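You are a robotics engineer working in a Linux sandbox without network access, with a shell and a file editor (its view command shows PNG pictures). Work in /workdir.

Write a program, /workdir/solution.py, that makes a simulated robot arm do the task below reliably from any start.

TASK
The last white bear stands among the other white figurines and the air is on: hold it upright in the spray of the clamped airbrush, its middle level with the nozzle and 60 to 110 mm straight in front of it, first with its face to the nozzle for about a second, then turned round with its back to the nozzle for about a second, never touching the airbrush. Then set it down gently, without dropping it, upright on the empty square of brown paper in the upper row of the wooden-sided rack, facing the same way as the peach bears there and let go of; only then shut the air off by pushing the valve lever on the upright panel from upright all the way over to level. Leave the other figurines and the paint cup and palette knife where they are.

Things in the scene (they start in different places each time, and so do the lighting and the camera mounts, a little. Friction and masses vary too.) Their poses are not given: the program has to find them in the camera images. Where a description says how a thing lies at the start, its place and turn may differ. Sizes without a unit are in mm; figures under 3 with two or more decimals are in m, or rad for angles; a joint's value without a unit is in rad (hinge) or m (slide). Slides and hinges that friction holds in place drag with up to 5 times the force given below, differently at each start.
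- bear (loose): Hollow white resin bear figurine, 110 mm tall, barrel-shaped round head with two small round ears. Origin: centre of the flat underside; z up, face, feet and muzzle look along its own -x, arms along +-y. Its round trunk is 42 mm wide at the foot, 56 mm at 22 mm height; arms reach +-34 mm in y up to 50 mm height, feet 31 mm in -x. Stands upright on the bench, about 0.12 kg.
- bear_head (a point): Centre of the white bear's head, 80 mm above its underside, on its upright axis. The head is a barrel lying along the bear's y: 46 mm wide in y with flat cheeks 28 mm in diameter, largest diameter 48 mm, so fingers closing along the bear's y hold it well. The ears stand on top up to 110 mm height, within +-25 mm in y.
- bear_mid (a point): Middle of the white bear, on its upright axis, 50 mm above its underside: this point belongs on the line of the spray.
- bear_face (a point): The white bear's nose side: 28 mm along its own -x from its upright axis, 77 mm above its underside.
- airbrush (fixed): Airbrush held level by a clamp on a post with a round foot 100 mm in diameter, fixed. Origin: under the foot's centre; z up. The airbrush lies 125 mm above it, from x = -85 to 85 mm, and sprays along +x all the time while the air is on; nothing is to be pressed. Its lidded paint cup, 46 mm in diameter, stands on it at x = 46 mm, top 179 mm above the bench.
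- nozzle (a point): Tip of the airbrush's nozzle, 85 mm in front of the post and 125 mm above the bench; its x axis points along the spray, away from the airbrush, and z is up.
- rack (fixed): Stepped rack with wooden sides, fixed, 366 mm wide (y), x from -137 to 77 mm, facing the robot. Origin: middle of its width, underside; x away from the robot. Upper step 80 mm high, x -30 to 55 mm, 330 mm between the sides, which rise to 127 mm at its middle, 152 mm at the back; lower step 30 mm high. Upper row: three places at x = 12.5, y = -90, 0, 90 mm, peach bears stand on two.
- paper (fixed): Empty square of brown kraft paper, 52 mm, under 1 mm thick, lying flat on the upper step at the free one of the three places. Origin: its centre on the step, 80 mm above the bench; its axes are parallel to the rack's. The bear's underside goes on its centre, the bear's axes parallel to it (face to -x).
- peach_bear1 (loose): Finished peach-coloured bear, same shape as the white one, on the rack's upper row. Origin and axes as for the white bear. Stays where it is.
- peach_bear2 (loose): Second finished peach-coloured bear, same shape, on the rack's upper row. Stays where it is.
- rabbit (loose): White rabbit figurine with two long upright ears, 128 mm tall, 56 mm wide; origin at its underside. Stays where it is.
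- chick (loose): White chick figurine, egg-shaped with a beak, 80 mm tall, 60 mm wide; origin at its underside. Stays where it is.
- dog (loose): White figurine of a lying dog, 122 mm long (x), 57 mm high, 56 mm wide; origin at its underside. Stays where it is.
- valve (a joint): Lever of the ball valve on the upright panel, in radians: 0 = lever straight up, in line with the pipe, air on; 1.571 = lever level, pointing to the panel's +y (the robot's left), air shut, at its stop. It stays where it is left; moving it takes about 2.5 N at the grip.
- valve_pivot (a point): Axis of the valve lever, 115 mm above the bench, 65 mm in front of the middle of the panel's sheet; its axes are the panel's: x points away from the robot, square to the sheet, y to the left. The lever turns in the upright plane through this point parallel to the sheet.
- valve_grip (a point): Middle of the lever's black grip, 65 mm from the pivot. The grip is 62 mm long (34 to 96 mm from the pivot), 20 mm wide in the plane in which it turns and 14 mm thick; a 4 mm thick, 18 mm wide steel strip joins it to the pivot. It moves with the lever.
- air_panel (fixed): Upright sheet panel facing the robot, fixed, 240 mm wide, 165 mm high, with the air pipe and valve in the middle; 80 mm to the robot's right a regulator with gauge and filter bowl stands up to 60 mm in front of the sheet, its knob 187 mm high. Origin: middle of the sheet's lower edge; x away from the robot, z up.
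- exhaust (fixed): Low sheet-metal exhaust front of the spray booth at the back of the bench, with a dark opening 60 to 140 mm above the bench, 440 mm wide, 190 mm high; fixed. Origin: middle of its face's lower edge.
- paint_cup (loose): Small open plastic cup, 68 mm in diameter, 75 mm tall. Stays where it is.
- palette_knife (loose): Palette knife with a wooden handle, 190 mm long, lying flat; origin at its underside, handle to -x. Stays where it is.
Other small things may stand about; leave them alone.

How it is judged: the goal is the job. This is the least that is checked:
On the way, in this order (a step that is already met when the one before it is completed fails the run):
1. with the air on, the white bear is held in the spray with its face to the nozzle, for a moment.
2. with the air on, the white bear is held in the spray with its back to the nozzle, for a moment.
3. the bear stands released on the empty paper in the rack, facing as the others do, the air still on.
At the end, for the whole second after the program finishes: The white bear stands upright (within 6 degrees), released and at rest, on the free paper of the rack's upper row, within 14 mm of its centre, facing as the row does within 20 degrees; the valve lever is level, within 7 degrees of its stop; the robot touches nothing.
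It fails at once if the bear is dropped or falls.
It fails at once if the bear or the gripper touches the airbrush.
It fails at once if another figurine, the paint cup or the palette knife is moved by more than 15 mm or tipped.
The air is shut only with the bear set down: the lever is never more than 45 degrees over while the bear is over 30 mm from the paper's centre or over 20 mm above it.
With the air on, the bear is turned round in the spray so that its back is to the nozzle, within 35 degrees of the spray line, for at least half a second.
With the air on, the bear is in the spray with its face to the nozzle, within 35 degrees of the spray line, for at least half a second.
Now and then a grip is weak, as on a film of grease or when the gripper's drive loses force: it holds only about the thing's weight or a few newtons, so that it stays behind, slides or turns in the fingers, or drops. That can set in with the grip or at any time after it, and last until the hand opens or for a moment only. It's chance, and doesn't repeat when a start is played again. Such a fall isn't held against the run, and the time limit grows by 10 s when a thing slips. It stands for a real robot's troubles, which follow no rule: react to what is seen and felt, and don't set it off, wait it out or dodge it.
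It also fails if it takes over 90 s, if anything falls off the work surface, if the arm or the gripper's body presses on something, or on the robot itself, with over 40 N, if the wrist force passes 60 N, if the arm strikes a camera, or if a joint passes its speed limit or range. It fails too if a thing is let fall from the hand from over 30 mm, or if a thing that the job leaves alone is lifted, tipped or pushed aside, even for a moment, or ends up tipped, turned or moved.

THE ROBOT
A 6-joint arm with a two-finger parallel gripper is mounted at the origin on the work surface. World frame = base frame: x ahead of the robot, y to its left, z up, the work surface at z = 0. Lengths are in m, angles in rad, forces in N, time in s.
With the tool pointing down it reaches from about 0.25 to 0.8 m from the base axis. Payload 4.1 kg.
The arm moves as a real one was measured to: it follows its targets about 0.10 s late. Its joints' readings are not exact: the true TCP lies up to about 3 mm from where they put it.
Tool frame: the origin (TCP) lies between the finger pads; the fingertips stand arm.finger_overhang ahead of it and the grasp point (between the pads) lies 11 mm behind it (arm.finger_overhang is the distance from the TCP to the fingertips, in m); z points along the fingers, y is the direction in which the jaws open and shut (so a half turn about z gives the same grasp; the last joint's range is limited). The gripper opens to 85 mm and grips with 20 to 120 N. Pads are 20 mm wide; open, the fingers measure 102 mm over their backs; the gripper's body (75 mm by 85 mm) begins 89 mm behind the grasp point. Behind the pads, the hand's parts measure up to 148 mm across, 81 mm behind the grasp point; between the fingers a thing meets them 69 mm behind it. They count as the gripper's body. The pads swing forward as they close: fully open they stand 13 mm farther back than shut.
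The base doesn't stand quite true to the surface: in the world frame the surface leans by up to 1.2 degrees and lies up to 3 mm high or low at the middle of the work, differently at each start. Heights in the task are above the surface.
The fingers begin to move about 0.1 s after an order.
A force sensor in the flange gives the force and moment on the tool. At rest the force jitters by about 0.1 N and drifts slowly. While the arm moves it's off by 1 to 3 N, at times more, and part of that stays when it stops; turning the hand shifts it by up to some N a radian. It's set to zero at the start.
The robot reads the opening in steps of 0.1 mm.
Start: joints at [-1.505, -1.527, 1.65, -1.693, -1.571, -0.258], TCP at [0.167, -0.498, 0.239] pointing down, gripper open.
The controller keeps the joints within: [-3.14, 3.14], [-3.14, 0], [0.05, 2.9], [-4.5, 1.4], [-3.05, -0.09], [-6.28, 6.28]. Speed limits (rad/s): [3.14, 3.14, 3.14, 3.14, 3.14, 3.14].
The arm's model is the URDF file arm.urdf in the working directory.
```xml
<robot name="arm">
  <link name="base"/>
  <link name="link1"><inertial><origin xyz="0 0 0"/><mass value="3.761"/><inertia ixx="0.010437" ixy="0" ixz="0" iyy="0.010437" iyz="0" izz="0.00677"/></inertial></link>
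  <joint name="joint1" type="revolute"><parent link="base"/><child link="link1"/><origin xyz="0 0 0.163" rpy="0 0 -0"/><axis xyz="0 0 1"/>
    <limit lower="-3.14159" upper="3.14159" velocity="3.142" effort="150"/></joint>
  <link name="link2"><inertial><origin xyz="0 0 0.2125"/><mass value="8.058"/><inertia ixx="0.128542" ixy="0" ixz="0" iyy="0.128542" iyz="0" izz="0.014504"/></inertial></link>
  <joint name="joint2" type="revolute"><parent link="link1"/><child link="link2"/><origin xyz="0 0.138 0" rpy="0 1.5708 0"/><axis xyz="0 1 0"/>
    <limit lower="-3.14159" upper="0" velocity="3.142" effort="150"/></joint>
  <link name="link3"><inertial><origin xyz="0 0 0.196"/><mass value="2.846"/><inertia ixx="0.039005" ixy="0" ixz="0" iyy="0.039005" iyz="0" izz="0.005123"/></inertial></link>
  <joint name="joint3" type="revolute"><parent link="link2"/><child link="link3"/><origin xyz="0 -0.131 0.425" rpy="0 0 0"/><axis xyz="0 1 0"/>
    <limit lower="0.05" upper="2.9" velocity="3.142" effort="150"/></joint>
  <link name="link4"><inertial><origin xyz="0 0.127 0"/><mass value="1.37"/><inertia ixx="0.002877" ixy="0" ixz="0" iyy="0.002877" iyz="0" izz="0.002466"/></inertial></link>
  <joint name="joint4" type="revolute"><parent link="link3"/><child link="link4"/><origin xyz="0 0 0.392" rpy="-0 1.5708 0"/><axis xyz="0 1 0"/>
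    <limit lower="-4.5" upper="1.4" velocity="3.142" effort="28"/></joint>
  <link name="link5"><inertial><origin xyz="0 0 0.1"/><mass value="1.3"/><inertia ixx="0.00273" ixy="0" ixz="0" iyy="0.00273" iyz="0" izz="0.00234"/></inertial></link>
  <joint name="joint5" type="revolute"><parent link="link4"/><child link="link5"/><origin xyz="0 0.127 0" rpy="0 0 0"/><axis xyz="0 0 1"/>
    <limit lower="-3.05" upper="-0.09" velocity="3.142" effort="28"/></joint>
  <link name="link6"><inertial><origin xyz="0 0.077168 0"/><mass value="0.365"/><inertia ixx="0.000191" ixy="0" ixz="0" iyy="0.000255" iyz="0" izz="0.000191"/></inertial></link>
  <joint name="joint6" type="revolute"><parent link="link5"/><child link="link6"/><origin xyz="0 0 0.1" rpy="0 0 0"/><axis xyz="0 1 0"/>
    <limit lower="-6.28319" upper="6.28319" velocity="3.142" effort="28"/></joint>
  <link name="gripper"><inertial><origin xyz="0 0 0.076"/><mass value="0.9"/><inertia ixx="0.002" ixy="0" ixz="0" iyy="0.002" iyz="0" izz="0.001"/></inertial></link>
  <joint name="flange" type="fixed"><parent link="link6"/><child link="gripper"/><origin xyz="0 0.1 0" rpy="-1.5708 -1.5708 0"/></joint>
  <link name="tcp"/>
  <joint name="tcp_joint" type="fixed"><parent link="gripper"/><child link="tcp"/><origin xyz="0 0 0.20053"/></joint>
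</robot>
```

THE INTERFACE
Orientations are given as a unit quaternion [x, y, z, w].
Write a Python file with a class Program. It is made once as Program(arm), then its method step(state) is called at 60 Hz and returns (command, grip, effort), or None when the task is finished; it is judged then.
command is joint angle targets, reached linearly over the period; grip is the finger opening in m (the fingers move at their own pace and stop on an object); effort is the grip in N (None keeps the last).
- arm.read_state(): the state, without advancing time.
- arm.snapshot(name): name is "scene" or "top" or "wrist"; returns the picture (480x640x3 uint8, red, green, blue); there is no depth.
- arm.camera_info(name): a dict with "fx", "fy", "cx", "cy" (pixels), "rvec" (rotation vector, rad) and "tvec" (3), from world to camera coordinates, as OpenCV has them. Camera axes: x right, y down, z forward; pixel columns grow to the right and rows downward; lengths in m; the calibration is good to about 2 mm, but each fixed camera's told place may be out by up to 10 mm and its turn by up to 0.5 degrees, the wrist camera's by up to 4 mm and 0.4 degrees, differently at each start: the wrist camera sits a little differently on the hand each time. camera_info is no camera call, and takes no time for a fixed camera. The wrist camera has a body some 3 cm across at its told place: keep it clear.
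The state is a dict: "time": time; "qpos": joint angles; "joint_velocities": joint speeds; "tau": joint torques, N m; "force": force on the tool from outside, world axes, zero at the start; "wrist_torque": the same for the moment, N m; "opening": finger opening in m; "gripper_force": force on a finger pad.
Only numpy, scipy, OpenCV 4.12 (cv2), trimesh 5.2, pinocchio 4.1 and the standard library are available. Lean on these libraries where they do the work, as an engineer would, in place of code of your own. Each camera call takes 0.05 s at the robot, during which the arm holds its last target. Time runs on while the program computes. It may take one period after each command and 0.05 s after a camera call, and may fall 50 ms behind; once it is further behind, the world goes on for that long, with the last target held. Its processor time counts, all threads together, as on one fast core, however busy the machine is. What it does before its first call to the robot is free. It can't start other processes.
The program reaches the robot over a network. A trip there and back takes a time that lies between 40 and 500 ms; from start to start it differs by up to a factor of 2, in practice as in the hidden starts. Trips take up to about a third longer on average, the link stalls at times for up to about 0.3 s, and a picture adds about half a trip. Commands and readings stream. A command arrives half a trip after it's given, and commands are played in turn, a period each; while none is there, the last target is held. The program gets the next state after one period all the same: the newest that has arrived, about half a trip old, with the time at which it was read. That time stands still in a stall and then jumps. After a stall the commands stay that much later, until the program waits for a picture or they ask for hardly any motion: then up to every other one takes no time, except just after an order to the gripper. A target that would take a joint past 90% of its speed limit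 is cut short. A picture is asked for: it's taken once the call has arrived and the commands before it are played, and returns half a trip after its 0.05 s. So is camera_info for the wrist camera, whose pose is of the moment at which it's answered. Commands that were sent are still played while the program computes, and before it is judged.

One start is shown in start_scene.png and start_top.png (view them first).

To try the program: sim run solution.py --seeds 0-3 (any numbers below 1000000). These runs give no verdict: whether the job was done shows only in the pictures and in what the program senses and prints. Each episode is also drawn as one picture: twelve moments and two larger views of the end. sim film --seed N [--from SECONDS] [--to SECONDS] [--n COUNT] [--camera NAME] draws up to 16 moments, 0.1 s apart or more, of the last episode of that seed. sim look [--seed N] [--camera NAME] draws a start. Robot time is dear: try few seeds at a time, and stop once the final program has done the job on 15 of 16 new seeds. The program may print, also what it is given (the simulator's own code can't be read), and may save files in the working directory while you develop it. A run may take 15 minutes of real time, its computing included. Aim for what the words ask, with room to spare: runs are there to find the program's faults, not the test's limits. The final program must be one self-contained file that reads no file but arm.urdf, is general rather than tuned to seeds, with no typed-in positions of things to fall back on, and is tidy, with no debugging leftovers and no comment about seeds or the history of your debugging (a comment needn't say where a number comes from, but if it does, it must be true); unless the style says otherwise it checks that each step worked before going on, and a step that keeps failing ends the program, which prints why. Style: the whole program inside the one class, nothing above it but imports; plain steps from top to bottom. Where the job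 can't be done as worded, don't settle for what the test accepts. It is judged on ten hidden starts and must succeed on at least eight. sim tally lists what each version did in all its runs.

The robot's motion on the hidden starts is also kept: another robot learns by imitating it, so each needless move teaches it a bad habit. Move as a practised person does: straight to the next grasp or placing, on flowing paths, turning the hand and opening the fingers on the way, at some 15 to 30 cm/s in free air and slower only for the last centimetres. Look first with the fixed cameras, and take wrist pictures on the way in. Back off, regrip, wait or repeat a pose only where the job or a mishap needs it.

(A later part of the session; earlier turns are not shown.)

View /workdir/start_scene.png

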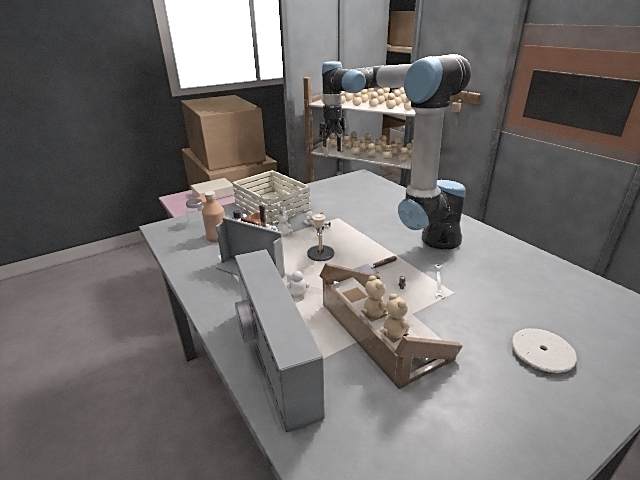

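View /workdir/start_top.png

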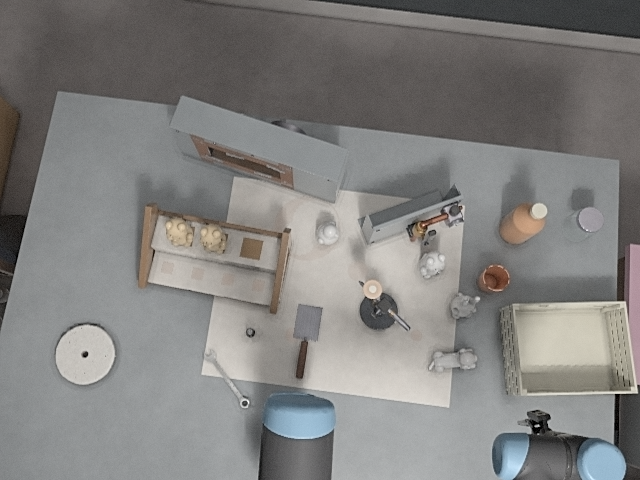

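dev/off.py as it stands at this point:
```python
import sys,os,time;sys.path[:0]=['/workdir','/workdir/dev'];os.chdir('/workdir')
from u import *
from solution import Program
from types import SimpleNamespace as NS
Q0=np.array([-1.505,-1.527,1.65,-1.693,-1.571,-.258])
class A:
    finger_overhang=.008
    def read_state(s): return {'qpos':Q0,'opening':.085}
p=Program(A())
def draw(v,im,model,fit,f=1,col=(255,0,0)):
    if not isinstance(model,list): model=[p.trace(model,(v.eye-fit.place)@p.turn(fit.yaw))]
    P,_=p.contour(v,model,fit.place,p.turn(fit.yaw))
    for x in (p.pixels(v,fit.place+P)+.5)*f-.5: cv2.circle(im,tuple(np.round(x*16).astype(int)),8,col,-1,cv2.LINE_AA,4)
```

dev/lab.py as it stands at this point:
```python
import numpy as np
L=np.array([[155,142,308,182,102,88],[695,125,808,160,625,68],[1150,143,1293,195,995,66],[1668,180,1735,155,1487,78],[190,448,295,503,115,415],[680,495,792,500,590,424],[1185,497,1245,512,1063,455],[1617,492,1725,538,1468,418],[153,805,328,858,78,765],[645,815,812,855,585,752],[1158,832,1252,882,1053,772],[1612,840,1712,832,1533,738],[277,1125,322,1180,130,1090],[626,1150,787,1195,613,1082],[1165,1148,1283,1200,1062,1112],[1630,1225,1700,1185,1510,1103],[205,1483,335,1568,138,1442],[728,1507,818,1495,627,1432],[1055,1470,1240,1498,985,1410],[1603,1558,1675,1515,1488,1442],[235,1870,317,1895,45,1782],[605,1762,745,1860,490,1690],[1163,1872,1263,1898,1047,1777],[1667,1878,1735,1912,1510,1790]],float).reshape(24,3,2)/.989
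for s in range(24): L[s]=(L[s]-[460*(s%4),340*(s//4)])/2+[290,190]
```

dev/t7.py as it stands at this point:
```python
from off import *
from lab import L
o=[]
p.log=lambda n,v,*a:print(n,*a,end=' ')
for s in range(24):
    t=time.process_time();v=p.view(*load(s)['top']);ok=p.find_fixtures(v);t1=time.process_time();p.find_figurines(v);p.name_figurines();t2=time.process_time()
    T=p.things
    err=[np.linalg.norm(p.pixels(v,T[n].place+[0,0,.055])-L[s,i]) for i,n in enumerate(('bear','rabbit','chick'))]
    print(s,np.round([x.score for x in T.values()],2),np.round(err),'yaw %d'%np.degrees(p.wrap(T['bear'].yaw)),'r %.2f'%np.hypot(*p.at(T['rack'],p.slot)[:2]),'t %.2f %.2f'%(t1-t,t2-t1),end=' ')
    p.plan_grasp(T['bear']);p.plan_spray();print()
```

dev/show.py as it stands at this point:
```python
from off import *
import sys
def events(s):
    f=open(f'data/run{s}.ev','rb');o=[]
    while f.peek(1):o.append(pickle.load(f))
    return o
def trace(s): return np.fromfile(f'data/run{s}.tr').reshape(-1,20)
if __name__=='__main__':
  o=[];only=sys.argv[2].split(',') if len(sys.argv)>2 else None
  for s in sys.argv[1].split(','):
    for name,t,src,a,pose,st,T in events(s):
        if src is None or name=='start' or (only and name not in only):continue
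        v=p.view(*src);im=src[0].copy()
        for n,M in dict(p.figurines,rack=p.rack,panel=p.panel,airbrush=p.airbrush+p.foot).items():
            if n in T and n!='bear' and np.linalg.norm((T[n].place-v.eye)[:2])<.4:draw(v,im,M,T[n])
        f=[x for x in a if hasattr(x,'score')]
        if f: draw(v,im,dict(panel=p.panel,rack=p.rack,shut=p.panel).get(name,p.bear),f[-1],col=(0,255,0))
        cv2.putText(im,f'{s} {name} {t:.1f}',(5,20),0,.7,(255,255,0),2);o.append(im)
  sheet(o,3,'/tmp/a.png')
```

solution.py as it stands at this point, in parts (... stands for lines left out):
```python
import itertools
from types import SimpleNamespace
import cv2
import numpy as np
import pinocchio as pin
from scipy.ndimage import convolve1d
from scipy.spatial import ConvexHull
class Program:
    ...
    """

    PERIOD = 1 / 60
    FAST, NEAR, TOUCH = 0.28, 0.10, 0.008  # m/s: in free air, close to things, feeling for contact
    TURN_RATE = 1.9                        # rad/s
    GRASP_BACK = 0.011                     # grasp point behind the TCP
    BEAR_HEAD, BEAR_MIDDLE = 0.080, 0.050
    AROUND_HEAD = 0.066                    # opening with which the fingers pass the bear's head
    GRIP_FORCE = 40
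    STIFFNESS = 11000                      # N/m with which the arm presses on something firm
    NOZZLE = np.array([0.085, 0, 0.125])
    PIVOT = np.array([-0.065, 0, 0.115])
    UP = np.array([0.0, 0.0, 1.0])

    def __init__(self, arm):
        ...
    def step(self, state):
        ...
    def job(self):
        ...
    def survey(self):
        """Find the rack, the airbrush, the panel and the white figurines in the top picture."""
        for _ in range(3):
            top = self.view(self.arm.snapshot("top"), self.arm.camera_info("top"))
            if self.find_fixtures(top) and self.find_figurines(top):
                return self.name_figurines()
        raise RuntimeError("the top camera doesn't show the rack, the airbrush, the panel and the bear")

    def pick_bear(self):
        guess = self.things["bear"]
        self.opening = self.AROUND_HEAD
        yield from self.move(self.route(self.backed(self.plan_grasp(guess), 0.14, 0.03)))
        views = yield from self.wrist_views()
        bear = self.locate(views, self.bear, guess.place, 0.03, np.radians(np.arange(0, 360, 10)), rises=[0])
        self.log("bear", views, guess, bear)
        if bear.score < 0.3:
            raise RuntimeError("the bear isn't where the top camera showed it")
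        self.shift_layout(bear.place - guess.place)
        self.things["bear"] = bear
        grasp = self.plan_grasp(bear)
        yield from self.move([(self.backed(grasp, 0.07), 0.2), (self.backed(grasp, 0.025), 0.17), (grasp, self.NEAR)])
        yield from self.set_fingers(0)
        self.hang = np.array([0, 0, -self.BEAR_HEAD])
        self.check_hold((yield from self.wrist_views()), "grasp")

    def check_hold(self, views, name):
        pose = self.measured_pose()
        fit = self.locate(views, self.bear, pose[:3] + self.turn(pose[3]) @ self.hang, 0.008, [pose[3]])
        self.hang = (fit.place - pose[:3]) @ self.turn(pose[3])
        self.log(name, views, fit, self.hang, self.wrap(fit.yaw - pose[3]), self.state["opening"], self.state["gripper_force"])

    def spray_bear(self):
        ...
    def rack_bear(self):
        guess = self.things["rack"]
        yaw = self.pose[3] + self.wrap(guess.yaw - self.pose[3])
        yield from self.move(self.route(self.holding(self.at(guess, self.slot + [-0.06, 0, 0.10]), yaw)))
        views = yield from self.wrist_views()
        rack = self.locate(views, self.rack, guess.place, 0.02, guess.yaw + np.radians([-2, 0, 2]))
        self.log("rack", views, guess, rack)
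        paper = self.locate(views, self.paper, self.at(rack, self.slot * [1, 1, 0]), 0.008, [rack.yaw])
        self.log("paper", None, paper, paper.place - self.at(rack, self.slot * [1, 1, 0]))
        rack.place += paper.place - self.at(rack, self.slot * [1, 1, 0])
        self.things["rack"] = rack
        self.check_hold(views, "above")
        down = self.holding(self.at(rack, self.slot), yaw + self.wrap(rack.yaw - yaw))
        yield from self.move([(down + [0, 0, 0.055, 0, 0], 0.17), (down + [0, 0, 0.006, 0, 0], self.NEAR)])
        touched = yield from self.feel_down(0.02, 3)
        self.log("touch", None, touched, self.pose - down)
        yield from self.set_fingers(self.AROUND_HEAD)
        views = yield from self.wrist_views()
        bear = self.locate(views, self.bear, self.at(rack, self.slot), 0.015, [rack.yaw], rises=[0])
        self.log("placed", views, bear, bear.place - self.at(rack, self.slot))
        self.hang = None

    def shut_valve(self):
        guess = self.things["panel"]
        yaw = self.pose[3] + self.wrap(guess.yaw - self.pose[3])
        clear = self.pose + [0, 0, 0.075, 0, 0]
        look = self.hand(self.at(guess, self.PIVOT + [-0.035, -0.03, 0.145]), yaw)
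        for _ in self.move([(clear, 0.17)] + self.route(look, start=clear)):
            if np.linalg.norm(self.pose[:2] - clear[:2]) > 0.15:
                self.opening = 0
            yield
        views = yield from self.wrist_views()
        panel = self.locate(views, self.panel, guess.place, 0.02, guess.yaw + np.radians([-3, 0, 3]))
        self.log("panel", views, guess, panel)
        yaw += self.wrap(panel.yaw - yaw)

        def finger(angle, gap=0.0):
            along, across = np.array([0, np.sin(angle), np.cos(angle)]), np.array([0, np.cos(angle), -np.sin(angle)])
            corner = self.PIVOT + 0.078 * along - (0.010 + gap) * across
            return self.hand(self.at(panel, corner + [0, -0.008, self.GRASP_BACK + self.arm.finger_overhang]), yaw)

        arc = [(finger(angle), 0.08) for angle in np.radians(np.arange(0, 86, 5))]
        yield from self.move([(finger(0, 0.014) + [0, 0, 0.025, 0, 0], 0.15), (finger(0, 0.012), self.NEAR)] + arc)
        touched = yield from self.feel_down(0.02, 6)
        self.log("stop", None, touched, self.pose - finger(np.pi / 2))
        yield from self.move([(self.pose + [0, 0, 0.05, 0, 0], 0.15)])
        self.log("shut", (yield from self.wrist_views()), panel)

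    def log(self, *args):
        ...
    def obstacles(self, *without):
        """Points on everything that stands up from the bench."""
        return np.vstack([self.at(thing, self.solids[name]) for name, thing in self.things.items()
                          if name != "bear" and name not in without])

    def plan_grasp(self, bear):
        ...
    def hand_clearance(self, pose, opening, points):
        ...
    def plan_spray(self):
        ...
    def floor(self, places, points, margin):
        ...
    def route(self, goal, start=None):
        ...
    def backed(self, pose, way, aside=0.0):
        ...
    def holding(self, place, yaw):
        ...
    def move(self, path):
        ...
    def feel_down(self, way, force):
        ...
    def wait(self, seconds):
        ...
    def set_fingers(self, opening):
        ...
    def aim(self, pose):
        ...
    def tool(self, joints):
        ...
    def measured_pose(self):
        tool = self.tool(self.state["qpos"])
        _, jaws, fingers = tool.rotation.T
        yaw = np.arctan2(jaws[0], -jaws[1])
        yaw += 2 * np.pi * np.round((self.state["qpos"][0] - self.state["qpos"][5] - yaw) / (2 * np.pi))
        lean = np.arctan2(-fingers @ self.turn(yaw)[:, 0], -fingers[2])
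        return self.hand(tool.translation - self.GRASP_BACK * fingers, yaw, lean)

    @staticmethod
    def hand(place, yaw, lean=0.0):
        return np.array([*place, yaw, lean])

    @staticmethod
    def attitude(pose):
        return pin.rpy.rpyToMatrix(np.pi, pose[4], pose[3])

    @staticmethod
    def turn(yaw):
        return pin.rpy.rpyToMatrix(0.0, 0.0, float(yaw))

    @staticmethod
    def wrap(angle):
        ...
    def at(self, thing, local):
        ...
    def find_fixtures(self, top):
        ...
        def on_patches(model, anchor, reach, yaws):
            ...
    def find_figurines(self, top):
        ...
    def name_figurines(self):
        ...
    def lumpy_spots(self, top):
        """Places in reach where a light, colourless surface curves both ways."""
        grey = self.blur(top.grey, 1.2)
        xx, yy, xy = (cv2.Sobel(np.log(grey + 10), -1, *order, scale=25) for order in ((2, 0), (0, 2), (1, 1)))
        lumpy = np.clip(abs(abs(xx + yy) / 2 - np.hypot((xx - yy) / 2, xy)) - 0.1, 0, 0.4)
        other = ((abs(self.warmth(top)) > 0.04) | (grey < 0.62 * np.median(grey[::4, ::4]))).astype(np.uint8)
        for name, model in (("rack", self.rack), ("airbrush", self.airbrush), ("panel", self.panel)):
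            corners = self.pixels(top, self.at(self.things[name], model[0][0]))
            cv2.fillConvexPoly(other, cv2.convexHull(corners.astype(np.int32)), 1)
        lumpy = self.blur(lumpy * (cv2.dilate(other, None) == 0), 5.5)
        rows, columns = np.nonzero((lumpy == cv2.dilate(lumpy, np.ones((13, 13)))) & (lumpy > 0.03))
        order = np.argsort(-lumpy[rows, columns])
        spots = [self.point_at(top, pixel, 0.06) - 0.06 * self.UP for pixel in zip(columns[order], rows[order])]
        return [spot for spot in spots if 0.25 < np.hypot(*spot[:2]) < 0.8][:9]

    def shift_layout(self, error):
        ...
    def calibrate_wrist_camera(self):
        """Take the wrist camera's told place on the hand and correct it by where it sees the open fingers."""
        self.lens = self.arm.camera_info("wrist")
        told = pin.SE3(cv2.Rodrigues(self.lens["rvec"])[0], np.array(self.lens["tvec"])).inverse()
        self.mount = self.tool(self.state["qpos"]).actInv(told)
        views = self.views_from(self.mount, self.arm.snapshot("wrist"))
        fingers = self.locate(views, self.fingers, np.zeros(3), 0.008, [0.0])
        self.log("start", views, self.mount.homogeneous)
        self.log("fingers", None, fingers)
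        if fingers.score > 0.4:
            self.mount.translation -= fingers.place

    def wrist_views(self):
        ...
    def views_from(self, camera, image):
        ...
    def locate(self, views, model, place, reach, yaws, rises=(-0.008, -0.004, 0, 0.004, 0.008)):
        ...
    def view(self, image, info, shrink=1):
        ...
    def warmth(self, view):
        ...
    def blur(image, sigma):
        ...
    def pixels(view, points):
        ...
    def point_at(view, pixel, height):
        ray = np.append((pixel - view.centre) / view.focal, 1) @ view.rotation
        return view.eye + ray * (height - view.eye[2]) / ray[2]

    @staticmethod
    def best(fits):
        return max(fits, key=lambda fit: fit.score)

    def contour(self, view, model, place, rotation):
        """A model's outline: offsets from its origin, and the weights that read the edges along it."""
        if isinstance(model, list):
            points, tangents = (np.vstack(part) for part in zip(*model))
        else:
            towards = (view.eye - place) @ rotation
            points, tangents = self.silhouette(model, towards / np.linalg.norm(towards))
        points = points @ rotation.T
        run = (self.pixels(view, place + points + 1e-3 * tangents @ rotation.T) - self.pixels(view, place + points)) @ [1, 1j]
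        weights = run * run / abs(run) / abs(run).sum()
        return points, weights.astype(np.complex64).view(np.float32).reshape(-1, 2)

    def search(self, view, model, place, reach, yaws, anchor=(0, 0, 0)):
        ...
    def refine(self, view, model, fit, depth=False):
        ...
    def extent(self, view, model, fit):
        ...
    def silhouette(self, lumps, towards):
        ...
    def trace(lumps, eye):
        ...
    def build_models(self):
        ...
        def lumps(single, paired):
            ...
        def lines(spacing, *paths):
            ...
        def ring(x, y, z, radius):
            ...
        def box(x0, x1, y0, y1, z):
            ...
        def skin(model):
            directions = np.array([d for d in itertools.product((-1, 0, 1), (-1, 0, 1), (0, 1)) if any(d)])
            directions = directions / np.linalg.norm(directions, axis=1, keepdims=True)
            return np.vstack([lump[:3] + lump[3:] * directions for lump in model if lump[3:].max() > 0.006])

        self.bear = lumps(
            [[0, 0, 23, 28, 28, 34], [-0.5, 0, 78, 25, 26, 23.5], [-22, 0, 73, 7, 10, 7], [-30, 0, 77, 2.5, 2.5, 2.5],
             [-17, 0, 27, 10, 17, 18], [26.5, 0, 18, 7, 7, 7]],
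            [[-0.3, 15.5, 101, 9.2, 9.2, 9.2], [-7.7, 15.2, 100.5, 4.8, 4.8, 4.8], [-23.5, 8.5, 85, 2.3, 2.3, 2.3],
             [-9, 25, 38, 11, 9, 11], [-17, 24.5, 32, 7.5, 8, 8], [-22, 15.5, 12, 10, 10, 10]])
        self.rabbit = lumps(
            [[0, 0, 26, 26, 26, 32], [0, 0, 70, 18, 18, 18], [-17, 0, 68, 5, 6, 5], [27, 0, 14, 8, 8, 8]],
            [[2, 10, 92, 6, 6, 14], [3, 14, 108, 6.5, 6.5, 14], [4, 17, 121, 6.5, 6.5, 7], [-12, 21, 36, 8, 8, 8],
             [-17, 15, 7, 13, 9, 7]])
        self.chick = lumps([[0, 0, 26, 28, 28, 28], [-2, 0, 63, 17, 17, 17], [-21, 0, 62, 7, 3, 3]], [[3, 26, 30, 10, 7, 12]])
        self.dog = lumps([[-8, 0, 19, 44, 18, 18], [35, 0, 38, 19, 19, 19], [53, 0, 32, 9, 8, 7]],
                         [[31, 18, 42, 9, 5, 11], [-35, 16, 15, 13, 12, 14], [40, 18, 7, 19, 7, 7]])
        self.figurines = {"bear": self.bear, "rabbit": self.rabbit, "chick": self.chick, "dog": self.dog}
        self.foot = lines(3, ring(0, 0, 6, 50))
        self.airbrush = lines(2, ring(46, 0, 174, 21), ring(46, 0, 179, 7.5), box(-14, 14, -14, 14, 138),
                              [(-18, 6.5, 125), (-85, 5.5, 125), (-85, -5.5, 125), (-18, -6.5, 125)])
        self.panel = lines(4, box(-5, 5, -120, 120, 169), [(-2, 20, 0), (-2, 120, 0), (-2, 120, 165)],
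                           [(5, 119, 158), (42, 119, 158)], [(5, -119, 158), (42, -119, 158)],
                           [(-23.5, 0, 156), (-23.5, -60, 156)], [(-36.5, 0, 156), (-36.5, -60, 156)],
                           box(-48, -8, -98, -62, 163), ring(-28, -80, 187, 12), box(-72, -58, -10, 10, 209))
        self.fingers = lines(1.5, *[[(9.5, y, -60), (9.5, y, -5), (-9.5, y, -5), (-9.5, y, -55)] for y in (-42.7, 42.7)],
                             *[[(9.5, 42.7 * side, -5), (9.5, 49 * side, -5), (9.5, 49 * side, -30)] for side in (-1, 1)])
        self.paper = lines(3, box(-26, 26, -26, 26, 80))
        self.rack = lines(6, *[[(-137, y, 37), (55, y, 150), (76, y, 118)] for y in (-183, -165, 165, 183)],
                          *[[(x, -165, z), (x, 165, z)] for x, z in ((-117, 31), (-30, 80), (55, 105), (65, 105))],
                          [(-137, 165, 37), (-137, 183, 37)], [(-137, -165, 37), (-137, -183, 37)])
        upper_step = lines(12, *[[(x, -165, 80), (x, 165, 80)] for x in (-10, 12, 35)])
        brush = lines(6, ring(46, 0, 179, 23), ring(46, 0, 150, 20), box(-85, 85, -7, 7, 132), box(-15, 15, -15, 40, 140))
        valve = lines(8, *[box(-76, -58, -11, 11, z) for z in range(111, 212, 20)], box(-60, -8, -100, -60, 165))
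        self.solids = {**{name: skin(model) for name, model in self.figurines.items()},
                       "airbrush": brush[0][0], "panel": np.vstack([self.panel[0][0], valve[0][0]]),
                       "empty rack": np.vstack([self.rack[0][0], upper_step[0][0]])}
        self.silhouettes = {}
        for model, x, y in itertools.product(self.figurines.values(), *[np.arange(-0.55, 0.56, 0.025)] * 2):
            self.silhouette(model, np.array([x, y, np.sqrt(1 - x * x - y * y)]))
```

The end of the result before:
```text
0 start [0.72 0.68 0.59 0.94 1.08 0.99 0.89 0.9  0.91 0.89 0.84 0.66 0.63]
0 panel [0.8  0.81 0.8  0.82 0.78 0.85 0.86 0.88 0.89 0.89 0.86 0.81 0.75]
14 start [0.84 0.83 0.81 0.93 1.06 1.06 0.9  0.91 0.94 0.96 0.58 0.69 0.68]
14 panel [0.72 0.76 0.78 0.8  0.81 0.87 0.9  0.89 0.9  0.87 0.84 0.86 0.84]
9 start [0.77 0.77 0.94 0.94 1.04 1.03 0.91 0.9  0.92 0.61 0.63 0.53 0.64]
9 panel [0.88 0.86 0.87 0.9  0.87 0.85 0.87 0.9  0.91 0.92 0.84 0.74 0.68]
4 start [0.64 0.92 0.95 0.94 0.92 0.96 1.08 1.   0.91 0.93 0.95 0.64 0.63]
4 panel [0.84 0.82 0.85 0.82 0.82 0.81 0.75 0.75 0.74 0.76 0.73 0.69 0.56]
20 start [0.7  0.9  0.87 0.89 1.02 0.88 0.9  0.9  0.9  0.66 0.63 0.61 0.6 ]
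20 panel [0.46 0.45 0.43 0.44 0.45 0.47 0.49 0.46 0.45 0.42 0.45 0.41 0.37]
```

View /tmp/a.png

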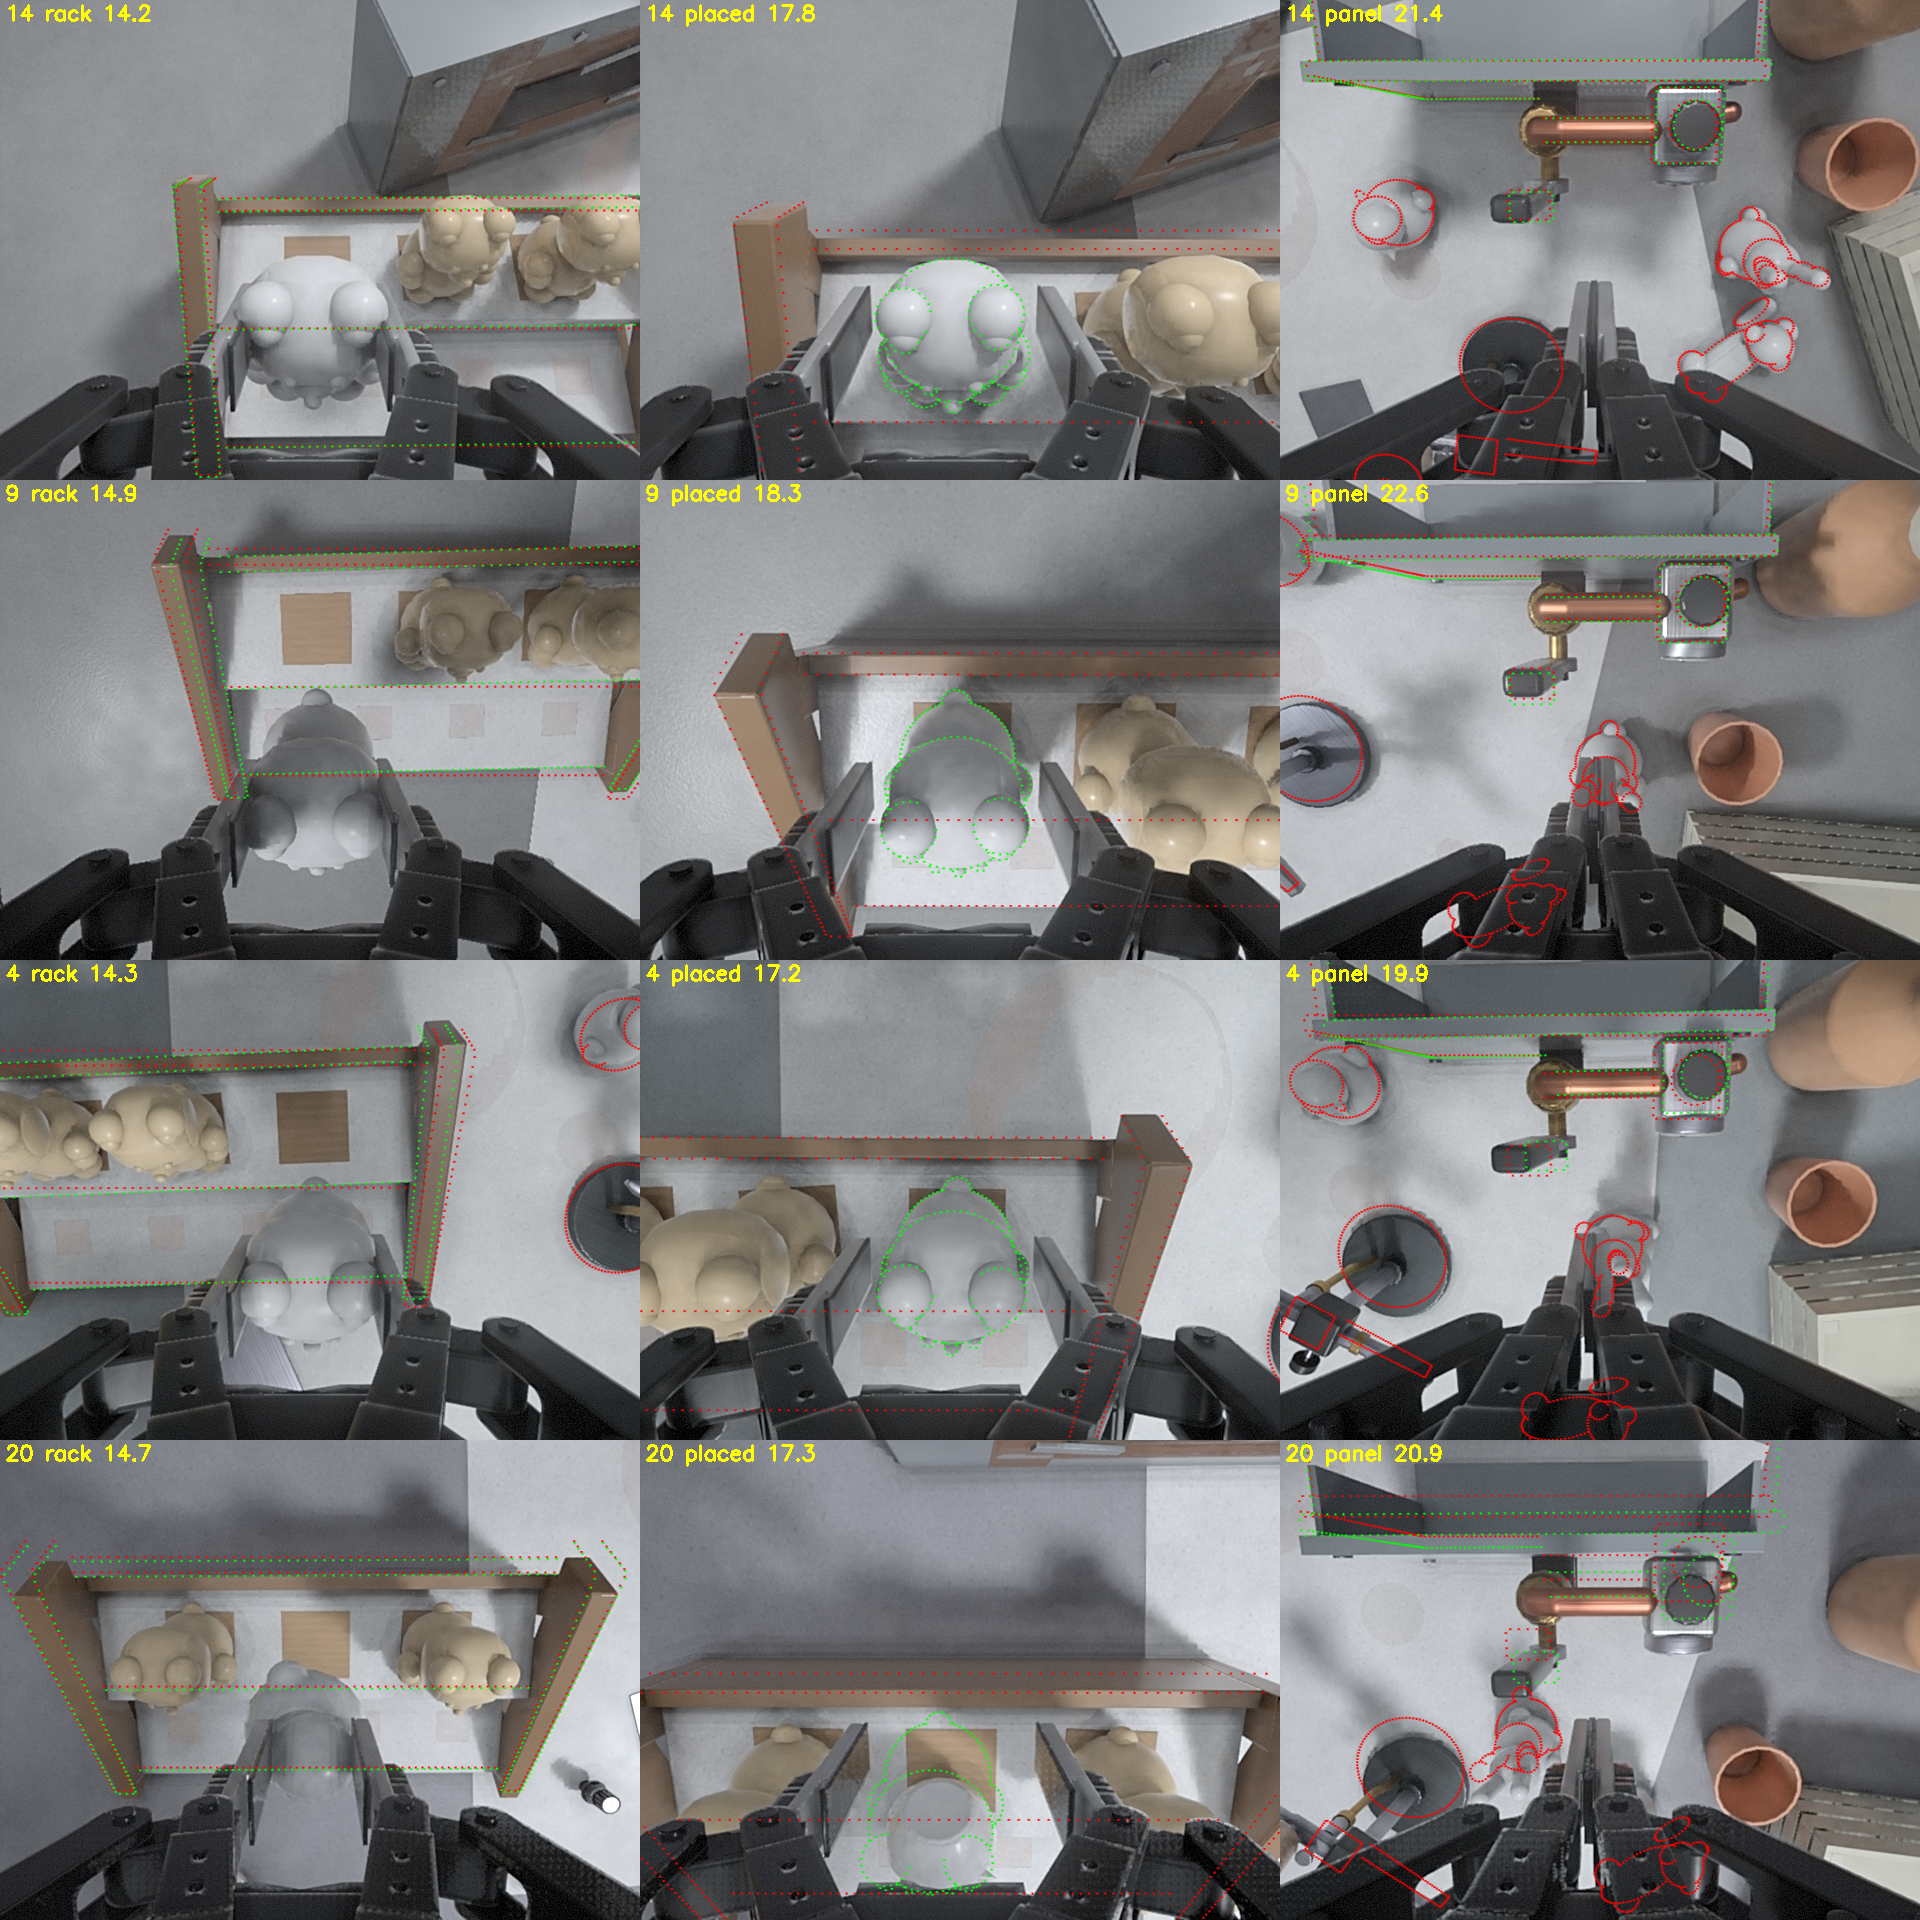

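```bash
cd /workdir/dev; cat > t11.py <<'E'
from show import *
o=[]
for s,z in((0,.0001),(14,.0015),(9,.0002),(4,.0019)):
  for name,t,src,a,pose,st,T in events(s):
    if name=='start':
        p.lens=src[1];V=p.views_from(pin.SE3(a[0]),src[0]);print(s,a[0][:3,3]*1e3,Rot.from_matrix(a[0][:3,:3]).as_euler('xyz',degrees=True) if (Rot:=__import__('scipy.spatial.transform').spatial.transform.Rotation) else 0,src[1]['fx'])
        f=p.best(p.search(V[1],p.fingers,np.array([0,0,dz/1e3]),.006,[0.]) for dz in range(-7,8));f=p.refine(V[1],p.fingers,f,True);print(f)
        mount=pin.SE3(a[0]);mount.translation-=f.place
    if name=='panel':
        v=p.views_from(p.tool(st['qpos'])*mount,src[0])[1];f=a[1]
        # orthographic view of the plane at flange height, in the panel's frame
        f=p.refine(v,p.panel,p.search(v,p.panel,f.place*[1,1,0]+[0,0,z],.008,f.yaw+np.radians([-1,0,1])))
        X,Y=np.meshgrid(np.arange(50,-85,-.3),np.arange(140,-140,-.3),indexing='ij')
        uv=p.pixels(v,p.at(f,np.dstack([X,Y,X*0+167])/1000)).astype('f4');im=cv2.remap(src[0],uv,None,cv2.INTER_CUBIC)
        im=(255*(im/255)**.8).astype('u1')
        for y in range(-120,121,20):
            for x in range(-80,41,20):cv2.circle(im,(int((140-y)/.3),int((50-x)/.3)),1,(255,0,0),-1)
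        o.append(im)
sheet(o,2,'/tmp/a.png')
E
OMP_NUM_THREADS=1 python3 t11.py
```

View /tmp/a.png

```text
0 [  64.9185    4.42   -181.2791] [-12.9278  -0.0213  89.9888] 477.7542306104131
namespace(score=np.float32(1.0997391), place=array([-0.0032,  0.001 , -0.0034]), yaw=np.float64(-0.012717673673616536))
14 [  64.9109    4.4181 -181.2703] [-12.9295  -0.0203  89.9867] 477.7542306104131
namespace(score=np.float32(1.1192763), place=array([-0.0029,  0.0009, -0.003 ]), yaw=np.float64(-0.00883774522255696))
9 [  64.9243    4.4327 -181.2907] [-12.927   -0.0218  89.9881] 477.7542306104131
namespace(score=np.float32(1.1098931), place=array([-0.0011,  0.0017, -0.0031]), yaw=np.float64(-0.003889827061571718))
4 [  64.9147    4.4179 -181.2804] [-12.9271  -0.0211  89.9874] 477.7542306104131
namespace(score=np.float32(1.1029088), place=array([-0.0003,  0.0001,  0.0006]), yaw=np.float64(-0.006948591614214193))
```

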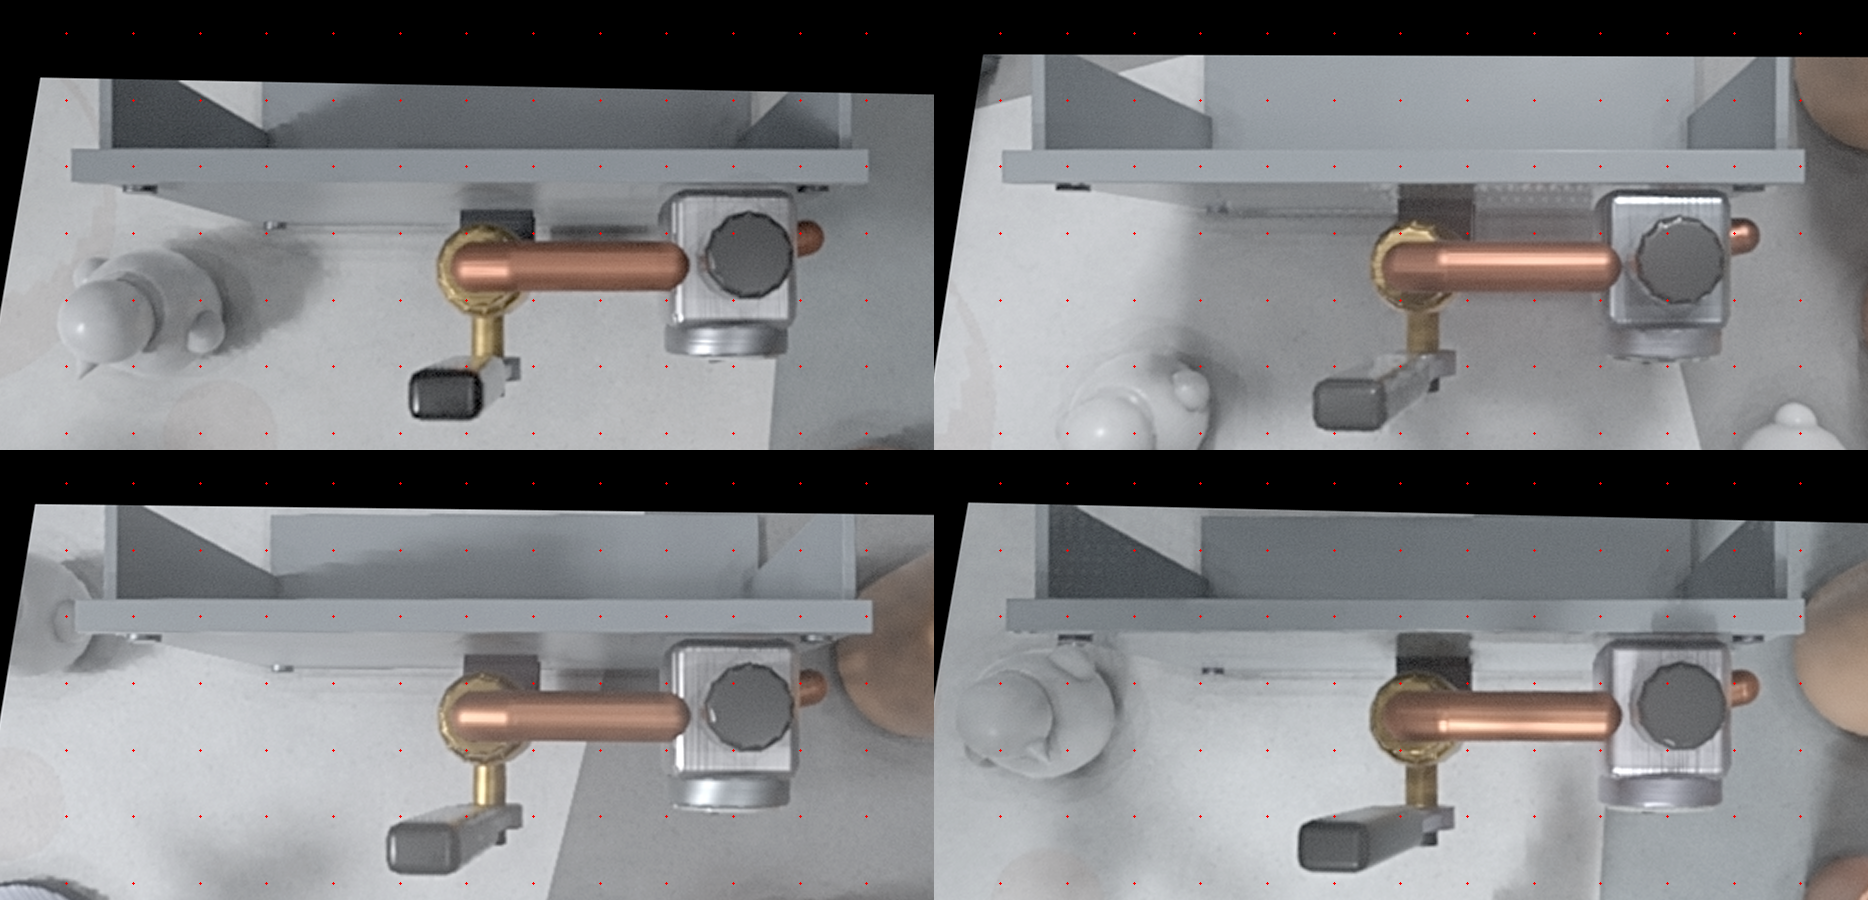

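```bash
cd /workdir; for s in $(seq 30 59); do f=$(sim look --seed $s --camera wrist | awk '{print $2}'); mv $f data/w$s.png; done; cd dev; cat > t12.py <<'E'
from show import *
name,t,src,a,*_=events(0)[0];p.lens=src[1];R=[]
for s in range(30,60):
    V=p.views_from(pin.SE3(a[0]),cv2.imread(f'data/w{s}.png')[...,::-1])
    f=p.best(p.search(V[1],p.fingers,np.array([0,0,dz/1e3]),.008,[0.]) for dz in range(-8,9,2));f=p.refine(V[1],p.fingers,f,True);R.append([f.score,*f.place*1e3,np.degrees(f.yaw)])
R=np.array(R);print(R.mean(0),R.std(0),R.min(0),R.max(0),sep='\n')
E
OMP_NUM_THREADS=1 python3 t12.py
cat > t13.py <<'E'
from off import *
from lab import L
import itertools
p.log=lambda *a:0
def mk(s0,sn,c,s1,gray):
    def f(v):
        soft=v.grey if gray else v.image
        soft=p.blur(soft,s0) if s0 else soft
        dx,dy=(cv2.Scharr(soft,-1,*o,scale=1/32) for o in((1,0),(0,1)))
        xx,yy,xy=((x if gray else cv2.cvtColor(x,cv2.COLOR_RGB2GRAY)) for x in(dx*dx,dy*dy,dx*dy));n=p.blur(xx+yy,sn)+c
        v.edges=p.blur(cv2.merge([(yy-xx)/n,-2*xy/n]),s1)
    return f
V=[]
for s in range(24):
    v=p.view(*load(s)['top']);p.find_fixtures(v);V.append((v,dict(p.things)))
for prm in[(.4,1.3,3,.5,0),(.4,1.3,1.5,.5,1),(.3,1,1.5,.45,1),(.5,1,.7,.45,1),(0,1,3,.45,1),(.4,.8,1,.5,1)]:
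    out=[];mg=[]
    for s,(v,T) in enumerate(V):
        mk(*prm)(v);p.things=dict(T);p.find_figurines(v)
        d=lambda f,i:np.linalg.norm(p.pixels(v,f.place+[0,0,.055])-L[s,i])
        p.name_figurines();out.append([d(p.things[n],i)<7 for i,n in enumerate(('bear','rabbit','chick'))])
        g=p.guesses['bear'];mg.append(max([f.score for f in g if d(f,0)<7]+[0])-max(f.score for f in g if d(f,0)>=14))
    print(prm,np.sum(out,0),np.round(np.sort(mg)[:8],2),np.round(np.mean(mg),3),flush=True)
E
OMP_NUM_THREADS=1 python3 t13.py
```

```text
[ 1.0937 -0.482  -0.2422 -1.9508 -0.1662]
[0.062  1.8929 1.3584 1.9815 0.2915]
[ 0.9256 -3.9205 -2.865  -5.4987 -0.6888]
[1.2027 2.7634 3.0966 1.0471 0.5017]
(0.4, 1.3, 3, 0.5, 0) [24 21 23] [-0.06 -0.02 -0.01  0.03  0.04  0.05  0.06  0.06] 0.101
(0.4, 1.3, 1.5, 0.5, 1) [24 21 23] [-0.07 -0.03 -0.01  0.02  0.03  0.04  0.05  0.06] 0.096
(0.3, 1, 1.5, 0.45, 1) [24 19 21] [-0.07 -0.    0.    0.01  0.01  0.03  0.04  0.06] 0.086
(0.5, 1, 0.7, 0.45, 1) [24 20 21] [-0.09 -0.04 -0.02 -0.01 -0.01 -0.    0.03  0.03] 0.068
(0, 1, 3, 0.45, 1) [24 20 22] [-0.06 -0.    0.01  0.02  0.02  0.03  0.05  0.07] 0.091
(0.4, 0.8, 1, 0.5, 1) [24 19 21] [-0.08 -0.03 -0.02 -0.01  0.    0.    0.02  0.04] 0.059
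```

```bash
cd /workdir; python3 - <<'E'
s=open('solution.py').read()
def sub(a,b,new):
    global s
    i=s.index(a);j=s.index(b,i);s=s[:i]+new+s[j:]
def rep(a,b):
    global s
    assert a in s,a
    s=s.replace(a,b)
rep("AROUND_HEAD = 0.066","AROUND_HEAD = 0.063")
sub("        self.fingers = lines(","        self.paper = lines(",'''        self.fingers = lines(1.5, *[[(9.5, y, -62), (9.5, y, -7), (-9.5, y, -7), (-9.5, y, -57)] for y in (-42.7, 42.7)],
                             *[[(9.5, 42.7 * side, -7), (9.5, 49 * side, -7), (9.5, 49 * side, -32)] for side in (-1, 1)])
''')
sub("        self.panel = lines(","        self.fingers = lines(",'''        fittings = lines(4, [(-22.5, 0, 156), (-22.5, -60, 156)], [(-37, 0, 156), (-37, -60, 156)],
                         box(-47.5, -7, -98.5, -61.5, 163), ring(-27, -80, 187, 12))
        self.panel = fittings + lines(4, box(-5, 5, -120, 120, 166), [(-2, 20, 0), (-2, 120, 0), (-2, 120, 165)],
                                      *[[(5, y, 150), (42, y, 150)] for y in (-118, 118)])
        self.panel_top = (fittings + lines(8, *[[(x, -120, 166), (x, 120, 166)] for x in (-5, 5)])
                          + lines(0.7, *[[(-5, y, 166), (5, y, 166)] for y in (-120, 120)])
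                          + lines(1.5, *[[(8, y, 150), (30, y, 150)] for y in (-119.5, -115.5, 115.5, 119.5)]))
        self.lever = lines(2, *[[(x, y, 34), (x, y, 96)] for x in (-7, 7) for y in (-8,)],
                           *[[(-7, -9, z), (7, -9, z)] for z in (34, 95)])
''')
rep('np.vstack([self.panel[0][0], valve[0][0]])','self.points_of(self.panel + valve)')
rep('"airbrush": brush[0][0]','"airbrush": self.points_of(brush)');rep('np.vstack([self.rack[0][0], upper_step[0][0]])','self.points_of(self.rack + upper_step)')
rep("self.at(self.things[name], model[0][0])","self.at(self.things[name], self.points_of(model))")
rep("    def contour(self",'''    @staticmethod
    def points_of(model):
        return np.vstack([points for points, _ in model])

    def contour(self''')
rep('''        views = self.views_from(self.mount, self.arm.snapshot("wrist"))
        fingers = self.locate(views, self.fingers, np.zeros(3), 0.008, [0.0])
''','''        views = self.views_from(self.mount, self.arm.snapshot("wrist"))
        fingers = self.best(self.search(views[1], self.fingers, rise * self.UP, 0.007, [0.0]) for rise in np.linspace(-0.006, 0.006, 7))
        fingers = self.refine(views[1], self.fingers, fingers, depth=True)
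''')
rep("fingers.score > 0.4","fingers.score > 0.6")
sub("    def pick_bear","        grasp = self.plan_grasp(bear)",'''    def pick_bear(self):
        self.opening = self.AROUND_HEAD
        for _ in range(4):
            guess = self.things["bear"]
            look = self.plan_grasp(guess)
            yield from self.move(self.route(self.backed(look, 0.14, 0.03)))
            views = yield from self.wrist_views()
            bear = self.recognise_bear(views, guess.place)
            if bear:
                break
            for fit in self.guesses["bear"]:
                fit.score -= np.linalg.norm(fit.place - guess.place) < 0.04
            self.name_figurines()
        else:
            raise RuntimeError("none of the white figurines looks like the bear")
        self.shift_layout(bear.place - guess.place)
        self.things["bear"] = bear
''')
rep("    def check_hold(",'''    def recognise_bear(self, views, place):
        """The bear's fit near a place, or None if it fits badly there or another figurine fits better."""
        yaws = np.radians(np.arange(0, 360, 10))
        bear = self.locate(views, self.bear, place, 0.03, yaws, rises=[0])
        self.log("bear", views, self.things["bear"], bear)
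        others = (self.locate(views, model, place, 0.03, yaws, rises=[0]).score for model in (self.rabbit, self.chick))
        return bear if bear.score > 0.45 or (bear.score > 0.34 and bear.score > max(others)) else None

    def check_hold(''')
rep('''        yield from self.move(self.route(self.holding(self.at(guess, self.slot + [-0.06, 0, 0.10]), yaw)))''','''        yield from self.move(self.route(self.backed(self.hand(self.at(guess, self.slot), yaw, self.pose[4]), 0.185, 0.068)))''')
rep("paper = self.locate(views, self.paper, self.at(rack, self.slot * [1, 1, 0]), 0.008, [rack.yaw])","paper = self.locate(views, self.paper, self.at(guess, self.slot * [1, 1, 0]), 0.025, [rack.yaw], np.linspace(-0.012, 0.012, 9))")
rep("panel = self.locate(views, self.panel, guess.place, 0.02, guess.yaw + np.radians([-3, 0, 3]))","panel = self.locate(views, self.panel_top, guess.place, 0.025, guess.yaw + np.radians([-3, 0, 3]), np.linspace(-0.01, 0.01, 9))")
rep("np.radians(np.arange(0, 86, 5))","np.radians(np.linspace(0, 84, 18))")
rep('''        return np.vstack([self.at(thing, self.solids[name]) for name, thing in self.things.items()
                          if name != "bear" and name not in without])''','''        return np.vstack([self.at(thing, self.solids[name]) for name, thing in self.things.items()
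                          if name != "bear" and name not in without])''')
open('solution.py','w').write(s)
E
cd dev; sed -i 's/panel=p.panel,rack=p.rack,shut=p.panel/panel=p.panel_top,rack=p.rack,shut=p.panel_top/' show.py; OMP_NUM_THREADS=1 python3 t7.py | cut -c1-90; cat > t14.py <<'E'
from show import *
for s,z in((0,.0001),(14,.0015),(9,.0002),(4,.0019),(20,.0028)):
  for name,t,src,a,pose,st,T in events(s):
    if name=='start':
        p.lens=src[1];V=p.views_from(pin.SE3(a[0]),src[0])
        f=p.best(p.search(V[1],p.fingers,np.array([0,0,dz/1e3]),.006,[0.]) for dz in range(-7,8));f=p.refine(V[1],p.fingers,f,True)
        mount=pin.SE3(a[0]);mount.translation-=f.place
    if name=='panel':
        V=p.views_from(p.tool(st['qpos'])*mount,src[0]);g=a[0];print(s,z,p.locate(V,p.panel_top,g.place,.025,g.yaw+np.radians([-3,0,3]),np.linspace(-.01,.01,9)))
E
OMP_NUM_THREADS=1 python3 t14.py
```

```text
0 [0.91 0.76 0.99 0.55 0.45 0.56 0.6 ] [3. 4. 3.] yaw -18 r 0.68 t 0.30 0.40 rooms [0.041 
0 0.0001 namespace(score=np.float32(1.0095644), place=array([ 0.6592, -0.2428,  0.0034]), yaw=np.float64(0.09760105837088727))
14 0.0015 namespace(score=np.float32(1.0794559), place=array([ 0.6579, -0.2898,  0.0063]), yaw=np.float64(-0.2349265266125375))
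9 0.0002 namespace(score=np.float32(1.0952082), place=array([ 0.6729, -0.3364,  0.0028]), yaw=np.float64(0.2616744631744274))
4 0.0019 namespace(score=np.float32(1.1041228), place=array([ 0.6726, -0.2976,  0.0049]), yaw=np.float64(0.07833386090893163))
20 0.0028 namespace(score=np.float32(0.66390663), place=array([ 0.6395, -0.2386,  0.0071]), yaw=np.float64(0.3024737972584844))
Traceback (most recent call last):
  File "/workdir/dev/t7.py", line 10, in <module>
    p.plan_grasp(T['bear']);p.plan_spray();print()
                            ~~~~~~~~~~~~^^
  File "/workdir/solution.py", line 215, in plan_spray
    rise = np.maximum(self.floor(places, points, 0.007) + self.hang[2] - places[:, 2], 0)
                                                          ~~~~~~~~~^^^
TypeError: 'NoneType' object is not subscriptable
```

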